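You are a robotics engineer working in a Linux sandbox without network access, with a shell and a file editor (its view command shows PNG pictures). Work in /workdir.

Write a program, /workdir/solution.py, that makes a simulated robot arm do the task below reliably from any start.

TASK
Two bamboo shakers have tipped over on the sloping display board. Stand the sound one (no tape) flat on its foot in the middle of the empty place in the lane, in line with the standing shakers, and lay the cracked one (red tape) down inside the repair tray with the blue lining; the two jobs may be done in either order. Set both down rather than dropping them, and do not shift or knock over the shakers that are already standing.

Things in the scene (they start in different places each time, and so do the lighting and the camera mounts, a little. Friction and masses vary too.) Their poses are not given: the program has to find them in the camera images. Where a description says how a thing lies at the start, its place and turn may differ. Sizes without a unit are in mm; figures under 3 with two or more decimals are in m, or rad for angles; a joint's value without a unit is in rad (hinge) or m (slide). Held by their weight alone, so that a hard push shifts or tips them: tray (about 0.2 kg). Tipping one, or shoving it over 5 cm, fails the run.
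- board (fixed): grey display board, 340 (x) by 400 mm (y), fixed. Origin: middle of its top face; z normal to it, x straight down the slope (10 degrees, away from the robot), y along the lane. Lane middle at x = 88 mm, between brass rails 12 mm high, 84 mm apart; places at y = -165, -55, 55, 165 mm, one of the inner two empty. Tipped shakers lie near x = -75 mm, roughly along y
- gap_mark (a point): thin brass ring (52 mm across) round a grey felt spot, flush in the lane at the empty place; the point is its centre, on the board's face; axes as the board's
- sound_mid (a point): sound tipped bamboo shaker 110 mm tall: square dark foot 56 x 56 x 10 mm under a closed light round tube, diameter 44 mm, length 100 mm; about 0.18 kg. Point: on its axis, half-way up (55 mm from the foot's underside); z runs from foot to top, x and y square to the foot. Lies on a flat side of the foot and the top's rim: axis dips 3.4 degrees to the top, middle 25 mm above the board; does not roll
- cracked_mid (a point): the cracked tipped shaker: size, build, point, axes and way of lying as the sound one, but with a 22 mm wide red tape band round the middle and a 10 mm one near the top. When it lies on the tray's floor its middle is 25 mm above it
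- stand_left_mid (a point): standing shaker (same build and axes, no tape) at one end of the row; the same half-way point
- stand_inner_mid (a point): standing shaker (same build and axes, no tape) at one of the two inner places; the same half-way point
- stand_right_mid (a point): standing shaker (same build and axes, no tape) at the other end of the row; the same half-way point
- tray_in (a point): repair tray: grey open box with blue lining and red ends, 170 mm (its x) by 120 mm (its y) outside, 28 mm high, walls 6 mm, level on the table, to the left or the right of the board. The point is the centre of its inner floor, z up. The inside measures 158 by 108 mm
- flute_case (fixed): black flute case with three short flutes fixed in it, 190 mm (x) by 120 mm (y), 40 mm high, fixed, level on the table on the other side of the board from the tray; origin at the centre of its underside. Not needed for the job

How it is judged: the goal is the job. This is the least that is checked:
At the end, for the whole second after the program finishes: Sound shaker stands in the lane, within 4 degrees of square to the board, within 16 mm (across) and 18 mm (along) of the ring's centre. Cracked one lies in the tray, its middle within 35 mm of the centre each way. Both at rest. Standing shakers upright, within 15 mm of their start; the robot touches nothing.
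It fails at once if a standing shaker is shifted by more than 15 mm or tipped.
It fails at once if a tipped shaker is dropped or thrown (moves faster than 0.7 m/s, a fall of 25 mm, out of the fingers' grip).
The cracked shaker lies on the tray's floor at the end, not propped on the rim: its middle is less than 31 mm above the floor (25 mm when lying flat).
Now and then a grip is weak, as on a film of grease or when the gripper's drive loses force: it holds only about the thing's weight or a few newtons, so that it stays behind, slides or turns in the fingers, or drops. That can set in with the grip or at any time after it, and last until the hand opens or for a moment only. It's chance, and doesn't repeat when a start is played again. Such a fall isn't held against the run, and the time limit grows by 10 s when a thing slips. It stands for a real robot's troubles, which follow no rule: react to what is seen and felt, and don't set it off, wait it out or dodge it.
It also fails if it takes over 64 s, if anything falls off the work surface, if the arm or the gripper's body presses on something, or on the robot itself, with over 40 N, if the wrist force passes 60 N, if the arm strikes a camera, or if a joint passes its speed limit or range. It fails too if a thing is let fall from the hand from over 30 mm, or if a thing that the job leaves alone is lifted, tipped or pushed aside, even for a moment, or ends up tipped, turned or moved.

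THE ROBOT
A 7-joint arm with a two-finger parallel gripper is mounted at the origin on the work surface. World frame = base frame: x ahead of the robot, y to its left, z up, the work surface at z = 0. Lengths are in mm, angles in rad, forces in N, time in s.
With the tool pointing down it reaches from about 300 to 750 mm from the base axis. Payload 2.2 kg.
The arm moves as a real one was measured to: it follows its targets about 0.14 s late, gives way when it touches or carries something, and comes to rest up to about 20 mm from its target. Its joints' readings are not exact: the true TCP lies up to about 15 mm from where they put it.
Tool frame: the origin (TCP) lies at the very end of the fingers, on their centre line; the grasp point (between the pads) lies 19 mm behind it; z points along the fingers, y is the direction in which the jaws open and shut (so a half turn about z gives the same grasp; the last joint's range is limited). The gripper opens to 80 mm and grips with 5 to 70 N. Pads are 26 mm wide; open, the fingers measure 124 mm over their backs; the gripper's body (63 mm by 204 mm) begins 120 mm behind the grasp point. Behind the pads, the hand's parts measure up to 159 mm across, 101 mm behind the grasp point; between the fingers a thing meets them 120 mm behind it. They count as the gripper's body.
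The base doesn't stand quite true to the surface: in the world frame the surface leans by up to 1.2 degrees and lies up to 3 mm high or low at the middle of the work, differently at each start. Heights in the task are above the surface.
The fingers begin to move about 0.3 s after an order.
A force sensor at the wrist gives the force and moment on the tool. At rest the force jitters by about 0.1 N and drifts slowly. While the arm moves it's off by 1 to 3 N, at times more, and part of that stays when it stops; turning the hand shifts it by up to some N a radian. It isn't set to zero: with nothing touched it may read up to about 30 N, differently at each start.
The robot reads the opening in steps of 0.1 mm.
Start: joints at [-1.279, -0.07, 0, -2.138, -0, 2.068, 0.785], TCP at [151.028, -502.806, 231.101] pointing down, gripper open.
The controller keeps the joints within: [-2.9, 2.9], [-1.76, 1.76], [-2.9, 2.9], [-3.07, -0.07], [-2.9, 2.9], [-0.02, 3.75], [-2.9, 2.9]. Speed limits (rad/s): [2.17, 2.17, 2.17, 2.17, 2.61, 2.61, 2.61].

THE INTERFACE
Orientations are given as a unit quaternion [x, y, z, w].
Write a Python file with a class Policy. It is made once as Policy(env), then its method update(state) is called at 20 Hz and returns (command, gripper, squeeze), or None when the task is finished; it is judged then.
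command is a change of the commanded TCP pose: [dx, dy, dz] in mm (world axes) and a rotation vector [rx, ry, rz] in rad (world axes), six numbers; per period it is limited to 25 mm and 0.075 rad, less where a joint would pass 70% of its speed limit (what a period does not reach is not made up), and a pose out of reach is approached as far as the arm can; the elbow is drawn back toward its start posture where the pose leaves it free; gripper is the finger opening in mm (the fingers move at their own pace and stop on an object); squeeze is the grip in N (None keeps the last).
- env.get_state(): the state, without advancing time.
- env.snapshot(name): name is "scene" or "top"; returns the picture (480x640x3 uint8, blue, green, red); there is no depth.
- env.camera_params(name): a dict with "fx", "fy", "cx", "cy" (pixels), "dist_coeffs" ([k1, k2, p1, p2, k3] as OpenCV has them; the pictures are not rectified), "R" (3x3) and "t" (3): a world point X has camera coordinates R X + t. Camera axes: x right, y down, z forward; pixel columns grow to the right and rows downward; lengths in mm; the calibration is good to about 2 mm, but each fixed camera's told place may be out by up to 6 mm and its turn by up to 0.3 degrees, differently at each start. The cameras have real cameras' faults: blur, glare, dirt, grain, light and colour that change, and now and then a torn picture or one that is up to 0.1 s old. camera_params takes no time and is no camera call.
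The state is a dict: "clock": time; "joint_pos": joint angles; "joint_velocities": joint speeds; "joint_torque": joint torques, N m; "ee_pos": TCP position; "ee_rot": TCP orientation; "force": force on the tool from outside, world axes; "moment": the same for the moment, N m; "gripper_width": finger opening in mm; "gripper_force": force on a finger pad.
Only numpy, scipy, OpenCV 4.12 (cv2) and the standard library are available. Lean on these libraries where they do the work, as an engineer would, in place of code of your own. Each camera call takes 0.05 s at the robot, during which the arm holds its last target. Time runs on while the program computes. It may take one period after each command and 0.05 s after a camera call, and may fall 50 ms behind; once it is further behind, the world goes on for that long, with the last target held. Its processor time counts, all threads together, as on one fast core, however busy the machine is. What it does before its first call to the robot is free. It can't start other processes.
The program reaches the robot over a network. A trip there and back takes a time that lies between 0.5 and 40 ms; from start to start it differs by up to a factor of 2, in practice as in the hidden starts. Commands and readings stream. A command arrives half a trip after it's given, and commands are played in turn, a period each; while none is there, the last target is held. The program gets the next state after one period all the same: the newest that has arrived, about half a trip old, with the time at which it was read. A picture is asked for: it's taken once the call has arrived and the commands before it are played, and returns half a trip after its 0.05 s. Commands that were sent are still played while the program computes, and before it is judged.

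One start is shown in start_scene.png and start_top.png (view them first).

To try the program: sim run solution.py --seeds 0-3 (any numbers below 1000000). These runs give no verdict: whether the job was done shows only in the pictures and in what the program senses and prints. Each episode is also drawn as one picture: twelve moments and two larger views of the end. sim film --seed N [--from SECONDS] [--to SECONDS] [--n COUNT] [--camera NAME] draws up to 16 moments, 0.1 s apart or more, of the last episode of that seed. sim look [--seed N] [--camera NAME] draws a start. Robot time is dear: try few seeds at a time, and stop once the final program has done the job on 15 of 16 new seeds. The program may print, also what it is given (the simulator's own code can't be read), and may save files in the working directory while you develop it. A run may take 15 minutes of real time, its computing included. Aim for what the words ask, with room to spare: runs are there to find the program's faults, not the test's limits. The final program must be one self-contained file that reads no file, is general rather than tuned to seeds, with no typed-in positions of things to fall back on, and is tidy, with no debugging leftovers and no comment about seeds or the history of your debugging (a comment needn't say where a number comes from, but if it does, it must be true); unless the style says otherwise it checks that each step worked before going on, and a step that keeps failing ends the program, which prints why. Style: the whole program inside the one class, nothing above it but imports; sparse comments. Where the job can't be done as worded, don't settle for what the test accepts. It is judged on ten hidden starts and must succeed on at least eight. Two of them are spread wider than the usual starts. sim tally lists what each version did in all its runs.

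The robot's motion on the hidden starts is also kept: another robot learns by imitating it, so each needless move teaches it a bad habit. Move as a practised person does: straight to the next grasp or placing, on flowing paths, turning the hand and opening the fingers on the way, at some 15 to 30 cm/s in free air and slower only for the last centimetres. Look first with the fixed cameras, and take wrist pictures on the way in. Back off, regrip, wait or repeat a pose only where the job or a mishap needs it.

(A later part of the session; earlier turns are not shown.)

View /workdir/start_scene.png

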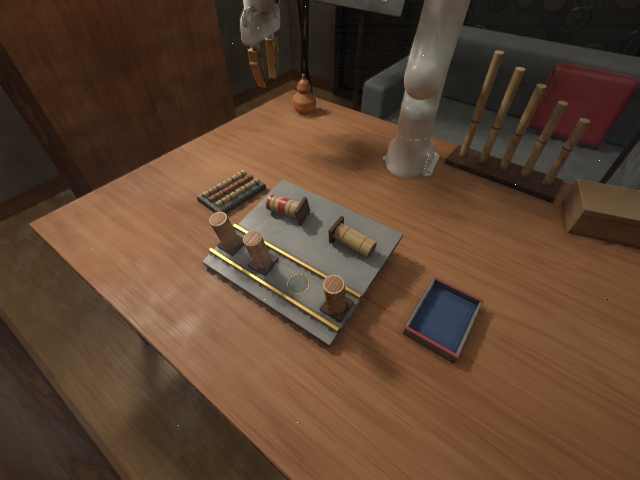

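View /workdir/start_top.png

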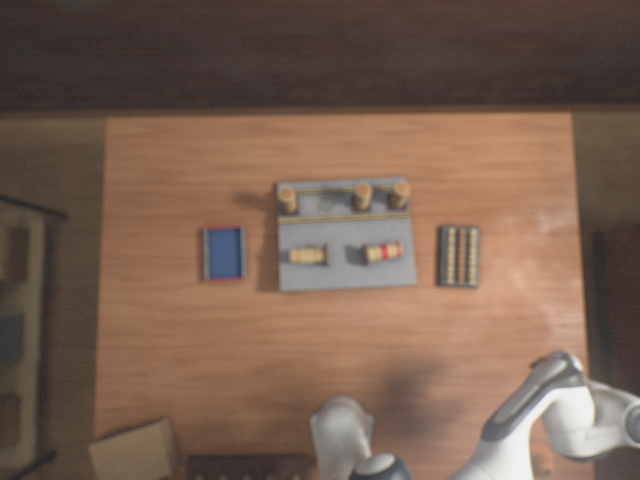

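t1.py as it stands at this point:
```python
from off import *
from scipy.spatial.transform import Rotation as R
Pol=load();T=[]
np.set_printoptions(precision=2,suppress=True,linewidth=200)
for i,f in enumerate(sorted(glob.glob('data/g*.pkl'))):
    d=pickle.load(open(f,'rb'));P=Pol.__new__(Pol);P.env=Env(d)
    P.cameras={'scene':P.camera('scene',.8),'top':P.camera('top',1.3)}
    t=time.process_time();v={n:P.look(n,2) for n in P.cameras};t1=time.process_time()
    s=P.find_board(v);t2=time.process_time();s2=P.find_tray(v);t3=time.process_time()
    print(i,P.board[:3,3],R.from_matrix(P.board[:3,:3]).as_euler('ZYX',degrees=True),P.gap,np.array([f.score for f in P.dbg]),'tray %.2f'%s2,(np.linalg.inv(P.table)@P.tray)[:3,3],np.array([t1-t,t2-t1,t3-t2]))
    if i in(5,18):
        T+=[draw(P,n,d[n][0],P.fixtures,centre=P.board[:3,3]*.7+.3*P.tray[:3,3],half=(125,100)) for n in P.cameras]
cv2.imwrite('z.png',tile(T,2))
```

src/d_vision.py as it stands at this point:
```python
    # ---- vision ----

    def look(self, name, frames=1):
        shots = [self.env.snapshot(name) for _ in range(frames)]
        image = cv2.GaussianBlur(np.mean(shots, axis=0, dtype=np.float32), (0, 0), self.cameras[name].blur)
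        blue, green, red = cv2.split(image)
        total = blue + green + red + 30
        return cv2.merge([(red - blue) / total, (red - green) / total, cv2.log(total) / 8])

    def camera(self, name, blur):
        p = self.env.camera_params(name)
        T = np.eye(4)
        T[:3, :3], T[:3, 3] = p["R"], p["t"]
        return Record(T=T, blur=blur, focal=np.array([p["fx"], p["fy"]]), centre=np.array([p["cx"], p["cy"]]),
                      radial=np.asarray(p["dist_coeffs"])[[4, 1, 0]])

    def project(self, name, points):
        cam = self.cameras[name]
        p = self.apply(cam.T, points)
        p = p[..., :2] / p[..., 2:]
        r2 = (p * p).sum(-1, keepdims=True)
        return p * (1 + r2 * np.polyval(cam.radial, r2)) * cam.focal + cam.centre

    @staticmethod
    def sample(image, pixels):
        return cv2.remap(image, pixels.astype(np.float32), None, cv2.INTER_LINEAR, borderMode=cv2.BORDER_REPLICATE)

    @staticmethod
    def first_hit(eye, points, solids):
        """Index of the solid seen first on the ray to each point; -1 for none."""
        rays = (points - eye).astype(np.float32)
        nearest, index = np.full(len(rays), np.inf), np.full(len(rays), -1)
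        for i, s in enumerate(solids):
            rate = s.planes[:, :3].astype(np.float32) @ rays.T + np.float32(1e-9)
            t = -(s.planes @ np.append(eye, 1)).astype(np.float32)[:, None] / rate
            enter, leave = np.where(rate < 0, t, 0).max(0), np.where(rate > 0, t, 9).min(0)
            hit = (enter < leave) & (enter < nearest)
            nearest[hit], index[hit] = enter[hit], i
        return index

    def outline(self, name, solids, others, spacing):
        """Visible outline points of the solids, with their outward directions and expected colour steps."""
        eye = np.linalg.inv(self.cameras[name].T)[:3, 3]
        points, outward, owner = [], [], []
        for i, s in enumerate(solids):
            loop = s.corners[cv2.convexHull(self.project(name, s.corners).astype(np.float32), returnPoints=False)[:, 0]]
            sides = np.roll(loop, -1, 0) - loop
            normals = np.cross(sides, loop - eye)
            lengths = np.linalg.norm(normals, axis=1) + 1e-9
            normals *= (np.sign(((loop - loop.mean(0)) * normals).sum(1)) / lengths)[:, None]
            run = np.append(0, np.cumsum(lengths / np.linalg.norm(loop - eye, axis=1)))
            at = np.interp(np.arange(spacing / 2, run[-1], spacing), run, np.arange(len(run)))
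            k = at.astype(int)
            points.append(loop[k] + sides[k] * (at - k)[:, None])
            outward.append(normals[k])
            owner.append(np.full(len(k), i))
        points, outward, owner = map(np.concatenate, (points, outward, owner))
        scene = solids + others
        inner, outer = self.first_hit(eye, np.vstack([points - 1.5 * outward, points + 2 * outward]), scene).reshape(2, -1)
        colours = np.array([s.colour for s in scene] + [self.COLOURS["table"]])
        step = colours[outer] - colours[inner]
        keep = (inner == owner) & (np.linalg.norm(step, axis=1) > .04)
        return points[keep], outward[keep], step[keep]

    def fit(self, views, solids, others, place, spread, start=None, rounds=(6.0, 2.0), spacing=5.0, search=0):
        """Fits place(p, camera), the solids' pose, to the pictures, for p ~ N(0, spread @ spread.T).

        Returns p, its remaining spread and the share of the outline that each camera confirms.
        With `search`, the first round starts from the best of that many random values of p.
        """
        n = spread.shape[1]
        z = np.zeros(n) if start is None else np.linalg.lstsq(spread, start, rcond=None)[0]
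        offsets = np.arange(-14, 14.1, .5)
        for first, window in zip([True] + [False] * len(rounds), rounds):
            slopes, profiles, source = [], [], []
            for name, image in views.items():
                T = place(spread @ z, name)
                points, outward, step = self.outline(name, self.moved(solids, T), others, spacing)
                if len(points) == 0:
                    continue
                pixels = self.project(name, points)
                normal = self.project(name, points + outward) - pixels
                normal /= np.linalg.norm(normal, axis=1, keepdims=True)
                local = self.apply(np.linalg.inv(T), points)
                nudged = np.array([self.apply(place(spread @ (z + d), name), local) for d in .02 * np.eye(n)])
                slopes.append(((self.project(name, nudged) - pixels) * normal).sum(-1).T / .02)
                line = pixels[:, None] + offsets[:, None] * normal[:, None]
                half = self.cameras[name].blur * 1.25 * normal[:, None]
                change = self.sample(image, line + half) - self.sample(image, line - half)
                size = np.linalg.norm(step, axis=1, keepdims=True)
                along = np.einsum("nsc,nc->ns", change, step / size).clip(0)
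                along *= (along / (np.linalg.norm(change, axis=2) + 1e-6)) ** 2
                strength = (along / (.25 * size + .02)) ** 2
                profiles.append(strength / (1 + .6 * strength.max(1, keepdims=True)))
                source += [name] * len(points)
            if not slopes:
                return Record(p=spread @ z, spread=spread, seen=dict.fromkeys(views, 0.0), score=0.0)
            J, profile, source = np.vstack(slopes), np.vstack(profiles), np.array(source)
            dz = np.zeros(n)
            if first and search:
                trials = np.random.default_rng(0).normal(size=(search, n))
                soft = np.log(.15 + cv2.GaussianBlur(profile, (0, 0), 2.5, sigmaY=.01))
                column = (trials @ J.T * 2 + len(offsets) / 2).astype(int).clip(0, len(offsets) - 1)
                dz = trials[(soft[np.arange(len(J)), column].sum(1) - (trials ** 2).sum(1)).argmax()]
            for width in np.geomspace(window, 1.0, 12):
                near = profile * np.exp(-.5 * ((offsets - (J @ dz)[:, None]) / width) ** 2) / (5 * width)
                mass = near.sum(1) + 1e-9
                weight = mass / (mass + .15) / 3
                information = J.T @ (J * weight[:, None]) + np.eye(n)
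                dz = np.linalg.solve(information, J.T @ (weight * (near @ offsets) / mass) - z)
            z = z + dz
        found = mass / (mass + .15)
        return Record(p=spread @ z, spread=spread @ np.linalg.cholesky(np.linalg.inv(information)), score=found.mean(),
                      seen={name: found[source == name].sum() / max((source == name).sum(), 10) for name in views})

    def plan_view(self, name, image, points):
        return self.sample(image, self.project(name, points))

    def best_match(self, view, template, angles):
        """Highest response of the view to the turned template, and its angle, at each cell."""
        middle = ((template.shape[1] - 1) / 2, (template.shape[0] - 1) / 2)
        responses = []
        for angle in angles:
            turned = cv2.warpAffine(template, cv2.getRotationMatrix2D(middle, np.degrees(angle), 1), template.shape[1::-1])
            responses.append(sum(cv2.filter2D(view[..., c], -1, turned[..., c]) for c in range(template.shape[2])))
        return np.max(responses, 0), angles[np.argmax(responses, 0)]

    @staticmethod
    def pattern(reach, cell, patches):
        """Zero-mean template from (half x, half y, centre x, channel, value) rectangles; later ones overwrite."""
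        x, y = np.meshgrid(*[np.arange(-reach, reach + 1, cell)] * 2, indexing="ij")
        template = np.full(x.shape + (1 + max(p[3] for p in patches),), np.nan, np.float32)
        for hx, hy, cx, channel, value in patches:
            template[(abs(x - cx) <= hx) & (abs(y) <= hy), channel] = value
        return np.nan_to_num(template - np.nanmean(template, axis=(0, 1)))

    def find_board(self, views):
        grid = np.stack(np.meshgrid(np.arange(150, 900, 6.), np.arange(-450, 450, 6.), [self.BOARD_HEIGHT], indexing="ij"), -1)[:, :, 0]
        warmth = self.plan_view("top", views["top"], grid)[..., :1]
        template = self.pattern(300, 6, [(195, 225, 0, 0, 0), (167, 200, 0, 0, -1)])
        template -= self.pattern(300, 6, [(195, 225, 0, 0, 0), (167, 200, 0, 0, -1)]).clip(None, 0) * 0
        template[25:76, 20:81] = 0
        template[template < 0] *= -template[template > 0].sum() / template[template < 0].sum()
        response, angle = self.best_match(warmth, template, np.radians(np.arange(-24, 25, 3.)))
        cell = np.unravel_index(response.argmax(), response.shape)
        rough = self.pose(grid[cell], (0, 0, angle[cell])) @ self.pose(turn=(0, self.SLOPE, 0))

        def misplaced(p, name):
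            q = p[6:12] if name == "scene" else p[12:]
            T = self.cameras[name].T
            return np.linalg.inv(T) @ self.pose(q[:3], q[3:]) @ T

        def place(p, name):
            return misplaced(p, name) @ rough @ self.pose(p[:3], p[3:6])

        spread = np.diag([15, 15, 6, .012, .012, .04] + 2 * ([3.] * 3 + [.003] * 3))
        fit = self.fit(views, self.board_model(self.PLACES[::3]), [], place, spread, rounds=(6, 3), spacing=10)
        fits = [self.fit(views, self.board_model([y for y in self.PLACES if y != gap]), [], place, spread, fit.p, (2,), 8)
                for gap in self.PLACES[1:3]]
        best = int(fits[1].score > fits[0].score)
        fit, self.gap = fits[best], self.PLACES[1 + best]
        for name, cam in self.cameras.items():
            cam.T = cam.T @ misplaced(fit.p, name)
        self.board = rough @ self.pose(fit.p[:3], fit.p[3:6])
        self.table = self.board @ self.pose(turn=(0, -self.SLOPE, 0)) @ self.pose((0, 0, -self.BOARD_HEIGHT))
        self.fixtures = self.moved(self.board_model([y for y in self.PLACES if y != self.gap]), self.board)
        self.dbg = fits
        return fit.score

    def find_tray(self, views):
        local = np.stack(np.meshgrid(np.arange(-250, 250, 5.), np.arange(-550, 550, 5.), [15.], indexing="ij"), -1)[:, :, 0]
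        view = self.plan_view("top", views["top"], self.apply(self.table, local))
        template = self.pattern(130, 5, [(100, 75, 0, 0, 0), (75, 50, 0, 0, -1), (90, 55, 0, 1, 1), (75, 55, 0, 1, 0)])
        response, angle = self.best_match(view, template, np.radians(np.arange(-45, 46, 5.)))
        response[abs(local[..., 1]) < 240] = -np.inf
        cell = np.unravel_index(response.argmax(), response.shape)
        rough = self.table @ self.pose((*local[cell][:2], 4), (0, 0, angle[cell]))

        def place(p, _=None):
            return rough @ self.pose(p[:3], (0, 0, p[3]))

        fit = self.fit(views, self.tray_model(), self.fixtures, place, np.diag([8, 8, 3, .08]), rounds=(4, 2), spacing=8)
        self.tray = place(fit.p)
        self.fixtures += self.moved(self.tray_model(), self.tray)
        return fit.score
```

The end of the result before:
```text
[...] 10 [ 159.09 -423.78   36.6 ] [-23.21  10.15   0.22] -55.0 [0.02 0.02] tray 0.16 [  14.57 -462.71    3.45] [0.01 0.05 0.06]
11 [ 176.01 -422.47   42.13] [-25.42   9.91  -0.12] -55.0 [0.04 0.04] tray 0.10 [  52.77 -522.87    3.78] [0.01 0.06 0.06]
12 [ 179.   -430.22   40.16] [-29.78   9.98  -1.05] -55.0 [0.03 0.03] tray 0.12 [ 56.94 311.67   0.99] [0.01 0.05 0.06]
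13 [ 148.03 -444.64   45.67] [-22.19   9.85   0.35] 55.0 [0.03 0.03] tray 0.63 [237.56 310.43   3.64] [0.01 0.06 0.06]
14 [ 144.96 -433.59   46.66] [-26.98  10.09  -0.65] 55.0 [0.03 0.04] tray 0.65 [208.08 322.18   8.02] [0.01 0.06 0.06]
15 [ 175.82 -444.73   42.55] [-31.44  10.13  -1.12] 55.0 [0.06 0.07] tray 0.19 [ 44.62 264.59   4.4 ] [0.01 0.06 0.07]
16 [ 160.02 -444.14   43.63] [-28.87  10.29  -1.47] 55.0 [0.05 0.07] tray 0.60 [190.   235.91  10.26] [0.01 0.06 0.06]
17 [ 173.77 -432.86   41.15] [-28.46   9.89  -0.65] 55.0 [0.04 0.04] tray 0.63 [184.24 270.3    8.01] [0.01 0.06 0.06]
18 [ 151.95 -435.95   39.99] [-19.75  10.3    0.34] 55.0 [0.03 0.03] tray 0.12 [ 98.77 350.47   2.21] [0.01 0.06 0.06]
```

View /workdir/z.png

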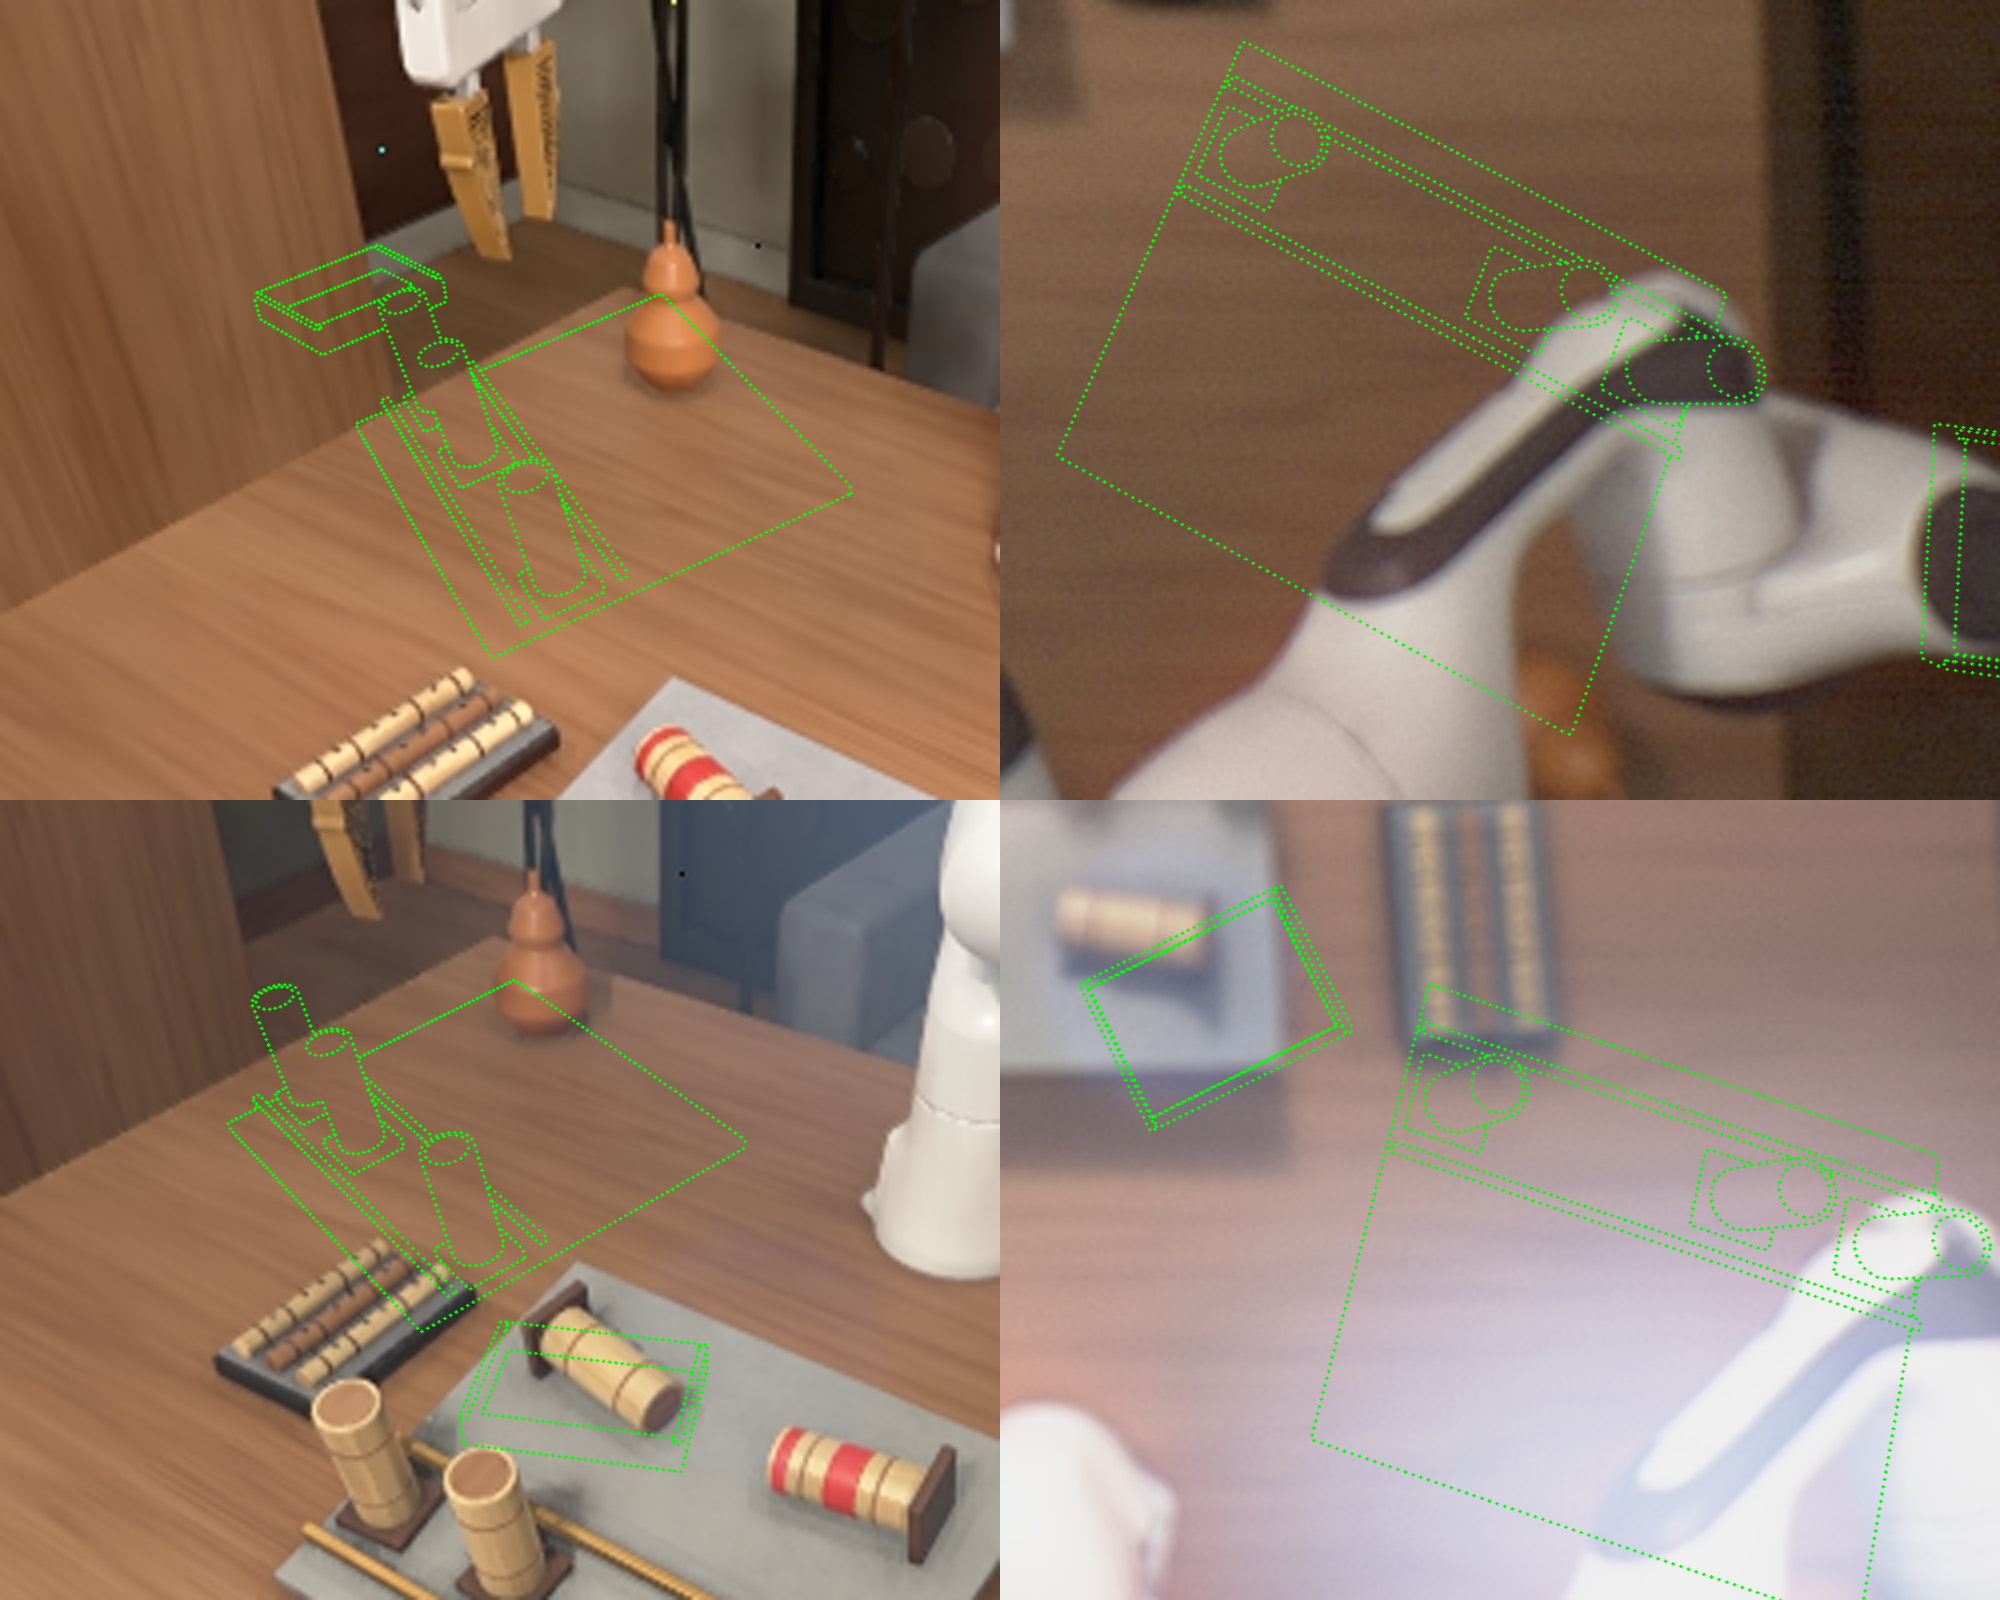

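```bash
cd /workdir; python3 - <<'E'
import re
s=open('src/d_vision.py').read()
a=s.index("        template = self.pattern(300, 6, [(195");b=s.index("        response, angle = self.best_match(warmth")
s=s[:a]+"        template = self.pattern(300, 6, [(192, 222, 0, 0, 1), (167, 200, 0, 0, -1), (143, 176, 0, 0, np.nan)])\n"+s[b:]
s=s.replace("turned[..., c]) for c in range(template.shape[2])))","turned[..., c], borderType=cv2.BORDER_REPLICATE)\n                                 for c in range(template.shape[2])))")
s=s.replace("        cell = np.unravel_index(response.argmax(), response.shape)\n        rough = self.pose(grid","        response[(grid[..., 0] < 300) | (np.linalg.norm(grid, axis=2) > 750)] = -np.inf\n        cell = np.unravel_index(response.argmax(), response.shape)\n        rough = self.pose(grid")
s=s.replace("np.arange(150, 900, 6.), np.arange(-450, 450, 6.)","np.arange(100, 950, 6.), np.arange(-550, 550, 6.)")
open('src/d_vision.py','w').write(s)
E
OMP_NUM_THREADS=1 python3 t1.py
```

View /workdir/z.png

```text
0 [ 325.02 -539.85   39.26] [-24.36  10.24  -0.56] -55.0 [0.06 0.06] tray 0.24 [-53.02 367.35   2.88] [0.01 0.06 0.06]
1 [ 302.03 -538.14   42.7 ] [-23.71  10.02  -0.07] -55.0 [0.03 0.03] tray 0.23 [  7.57 410.19   2.83] [0.01 0.06 0.07]
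2 [ 324.77 -550.29   38.04] [-23.24  10.01  -0.31] -55.0 [0.08 0.08] tray 0.16 [-146.69 -397.17    2.85] [0.01 0.06 0.06]
3 [ 303.7  -546.21   39.65] [-24.59   9.77  -0.  ] -55.0 [0.08 0.08] tray 0.19 [-21.01 349.58   2.5 ] [0.01 0.06 0.07]
4 [ 314.17 -544.81   42.74] [-18.82  10.2    0.67] -55.0 [0.06 0.05] tray 0.18 [ -3.91 357.71   2.67] [0.01 0.06 0.06]
5 [ 301.07 -550.49   45.04] [-25.35   9.94  -0.18] 55.0 [0.01 0.01] tray 0.12 [ -83.29 -459.63    4.3 ] [0.01 0.06 0.07]
6 [ 293.22 -536.49   46.76] [-19.48  10.07   0.54] -55.0 [0.05 0.05] tray 0.20 [ 53.56 392.47   5.66] [0.01 0.06 0.07]
7 [ 301.   -543.67   35.85] [-22.84  10.41   1.02] 55.0 [0.06 0.06] tray 0.15 [-145.92 -442.12    2.29] [0.01 0.06 0.07]
8 [ 316.97 -522.93   37.89] [-21.71  10.15  -0.05] -55.0 [0.03 0.03] tray 0.11 [-117.87 -462.49    2.67] [0.01 0.06 0.06]
9 [ 304.48 -528.     46.01] [-19.02   9.97   0.03] -55.0 [0.05 0.04] tray 0.12 [-159.11 -549.46    4.15] [0.01 0.06 0.06]
10 [ 308.05 -546.81   47.78] [-17.29   9.95   1.35] -55.0 [0.04 0.04] tray 0.14 [-209.04 -400.55    3.2 ] [0.01 0.05 0.06]
11 [ 318.73 -558.47   42.23] [-24.63   9.96  -0.13] -55.0 [0.02 0.02] tray 0.11 [ -70.95 -542.05    3.25] [0.01 0.06 0.07]
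12 [ 306.62 -534.36   40.91] [-21.19  10.1    0.21] -55.0 [0.03 0.03] tray 0.33 [ 84.23 198.56   1.33] [0.01 0.06 0.06]
13 [ 311.65 -538.61   44.53] [-20.76  10.1    0.7 ] -55.0 [0.03 0.02] tray 0.60 [ 58.69 332.86   2.19] [0.01 0.06 0.06]
14 [ 311.32 -547.91   43.7 ] [-25.48   9.9   -0.17] 55.0 [0.01 0.01] tray 0.63 [ 15.22 348.78   8.81] [0.01 0.06 0.06]
15 [ 273.99 -551.3    47.57] [-24.35   9.95  -0.14] -55.0 [0.06 0.06] tray 0.18 [-64.71 327.67   4.99] [0.01 0.07 0.06]
16 [ 313.51 -533.67   31.07] [-19.16  10.34   1.31] -55.0 [0.06 0.06] tray 0.56 [ 50.39 236.24  18.37] [0.01 0.06 0.06]
17 [ 304.71 -541.84   45.32] [-26.43   9.82  -0.31] -55.0 [0.04 0.04] tray 0.64 [ 28.37 305.94   5.09] [0.01 0.06 0.07]
18 [ 289.89 -531.34   44.12] [-20.34  10.08   0.39] -55.0 [0.03 0.03] tray 0.14 [-76.31 391.43   6.  ] [0.01 0.06 0.06]
```

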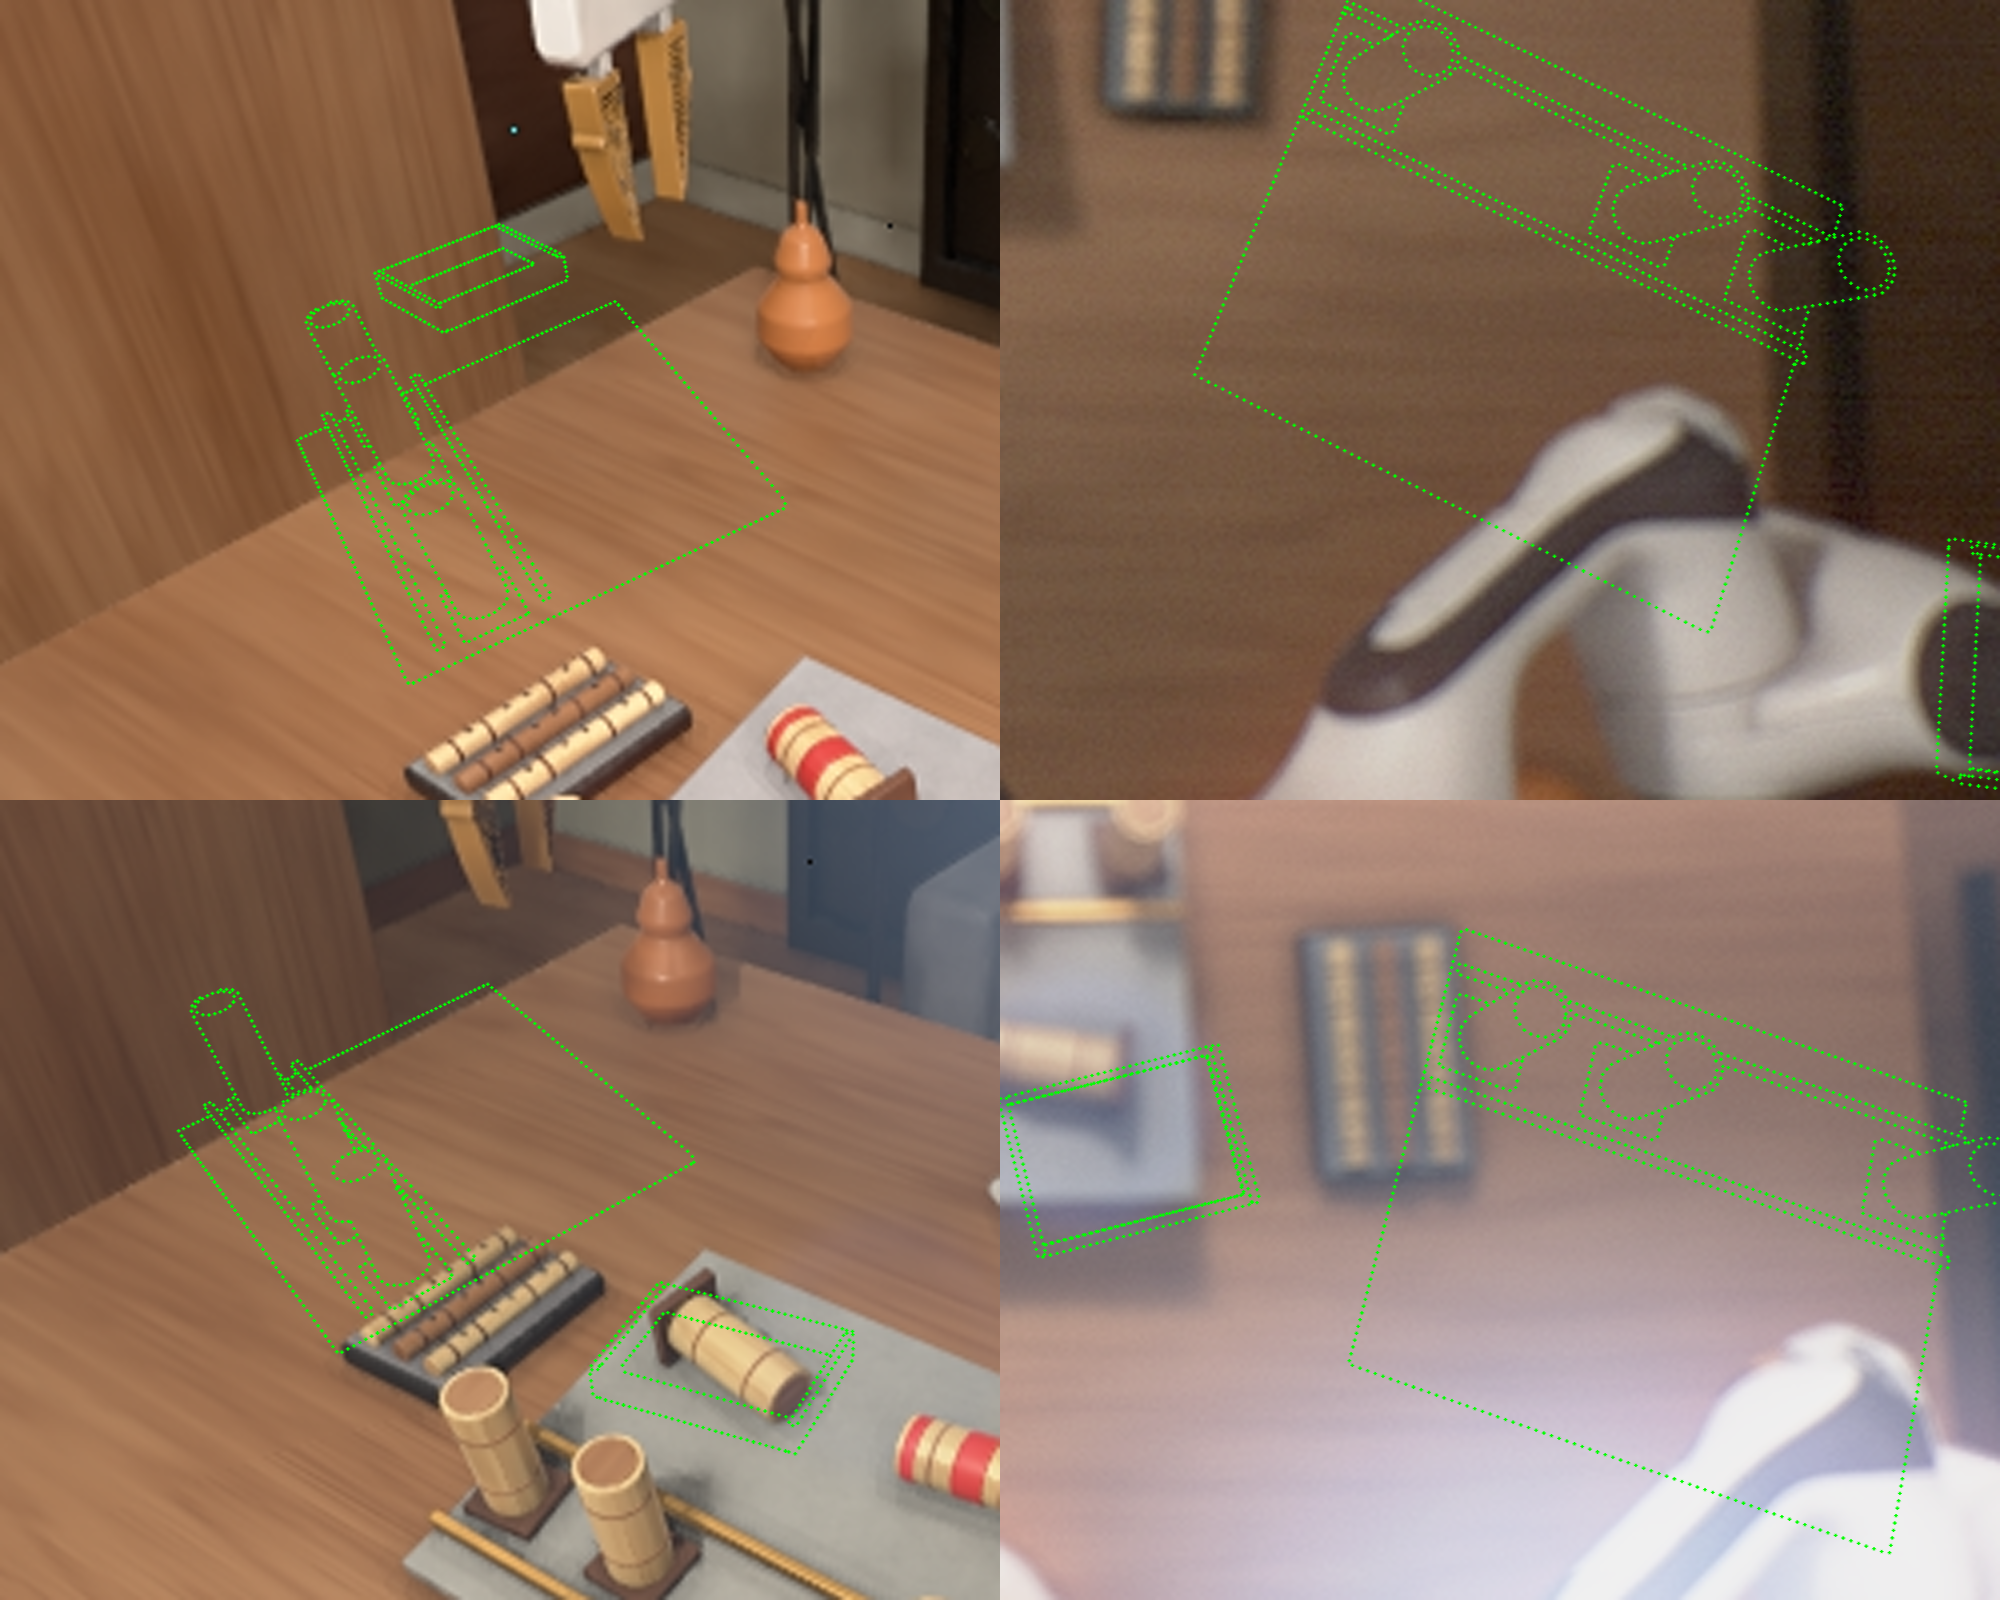

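```bash
cd /workdir; sed -i 's/            turned = cv2.warpAffine(template, cv2.getRotationMatrix2D(middle, np.degrees(angle), 1), template.shape\[1::-1\])/            turn = cv2.getRotationMatrix2D(middle, np.degrees(angle), 1)\n            turned = np.atleast_3d(cv2.warpAffine(template, turn, template.shape[1::-1]))/' src/d_vision.py; OMP_NUM_THREADS=1 python3 t1.py
```

View /workdir/z.png

```text
0 [556.57 -51.56  57.96] [-3.59  9.79  0.62] 55.0 [0.53 0.59] tray 0.61 [-132.96  325.38    3.19] [0.01 0.09 0.06]
1 [576.6  -21.79  49.44] [ 6.21 10.4   0.12] 55.0 [0.53 0.6 ] tray 0.65 [ -7.81 324.6    3.01] [0.01 0.08 0.06]
2 [480.46 -90.55  50.77] [-6.57  9.5   0.86] 55.0 [0.56 0.63] tray 0.68 [-145.   298.1    0.2] [0.01 0.08 0.06]
3 [564.14 -90.36  51.88] [-3.77  9.89  0.68] 55.0 [0.54 0.59] tray 0.66 [-126.01  364.4     3.42] [0.01 0.09 0.06]
4 [566.3  -76.09  54.4 ] [-5.78 10.18 -0.23] 55.0 [0.53 0.58] tray 0.59 [-156.3   335.69    2.83] [0.01 0.08 0.06]
5 [545.43  45.31  53.78] [1.24 8.85 0.07] 55.0 [0.56 0.61] tray 0.70 [-39.61 361.47   1.06] [0.01 0.08 0.06]
6 [600.78 -32.13  55.95] [ 4.66 10.11  0.23] 55.0 [0.51 0.57] tray 0.64 [-45.99 381.42   2.35] [0.01 0.09 0.06]
7 [547.66  28.15  50.95] [ 3.66 10.13 -0.17] 55.0 [0.51 0.57] tray 0.67 [-56.   328.44   0.37] [0.01 0.08 0.06]
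8 [550.72  46.19  56.15] [-3.56  9.47  0.69] 55.0 [0.53 0.59] tray 0.71 [-106.68  319.81    2.37] [0.01 0.08 0.06]
9 [557.59  44.05  50.33] [-1.9  10.33 -0.03] 55.0 [0.52 0.57] tray 0.58 [-137.16  335.85    1.42] [0.01 0.08 0.06]
10 [594.05 -28.88  53.65] [-4.83 10.18  0.25] 55.0 [0.56 0.62] tray 0.67 [-115.75  348.05    3.46] [0.01 0.08 0.06]
11 [501.66  90.93  53.91] [ 5.59  9.06 -0.6 ] 55.0 [0.5  0.53] tray 0.67 [-42.15 380.46   0.16] [0.01 0.08 0.06]
12 [488.99 -38.6   50.8 ] [-6.54  9.55 -0.23] 55.0 [0.45 0.5 ] tray 0.56 [   8.48 -358.35   -0.2 ] [0.01 0.08 0.06]
13 [538.25 104.22  55.13] [ 4.35 10.12 -0.01] 55.0 [0.52 0.58] tray 0.66 [ -80.56 -345.55   -1.66] [0.01 0.08 0.06]
14 [527.94 109.14  49.01] [-3.75  9.55 -0.29] 55.0 [0.53 0.59] tray 0.67 [ -33.64 -355.62   -2.1 ] [0.01 0.08 0.06]
15 [488.73 -99.29  51.83] [-2.59  9.76  0.81] 55.0 [0.49 0.54] tray 0.58 [ -63.61 -374.     -1.91] [0.01 0.08 0.06]
16 [531.43  53.98  55.51] [4.12 9.72 0.13] 55.0 [0.47 0.51] tray 0.62 [-118.41 -372.55   -2.08] [0.01 0.08 0.06]
17 [523.18  54.48  54.66] [ 1.76  9.87 -0.35] 55.0 [0.55 0.62] tray 0.68 [ -65.81 -328.68    0.57] [0.01 0.08 0.06]
18 [487.68  19.58  55.62] [-0.19 10.2   0.26] 55.0 [0.45 0.5 ] tray 0.68 [-64.71 350.21   4.69] [0.01 0.08 0.06]
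```

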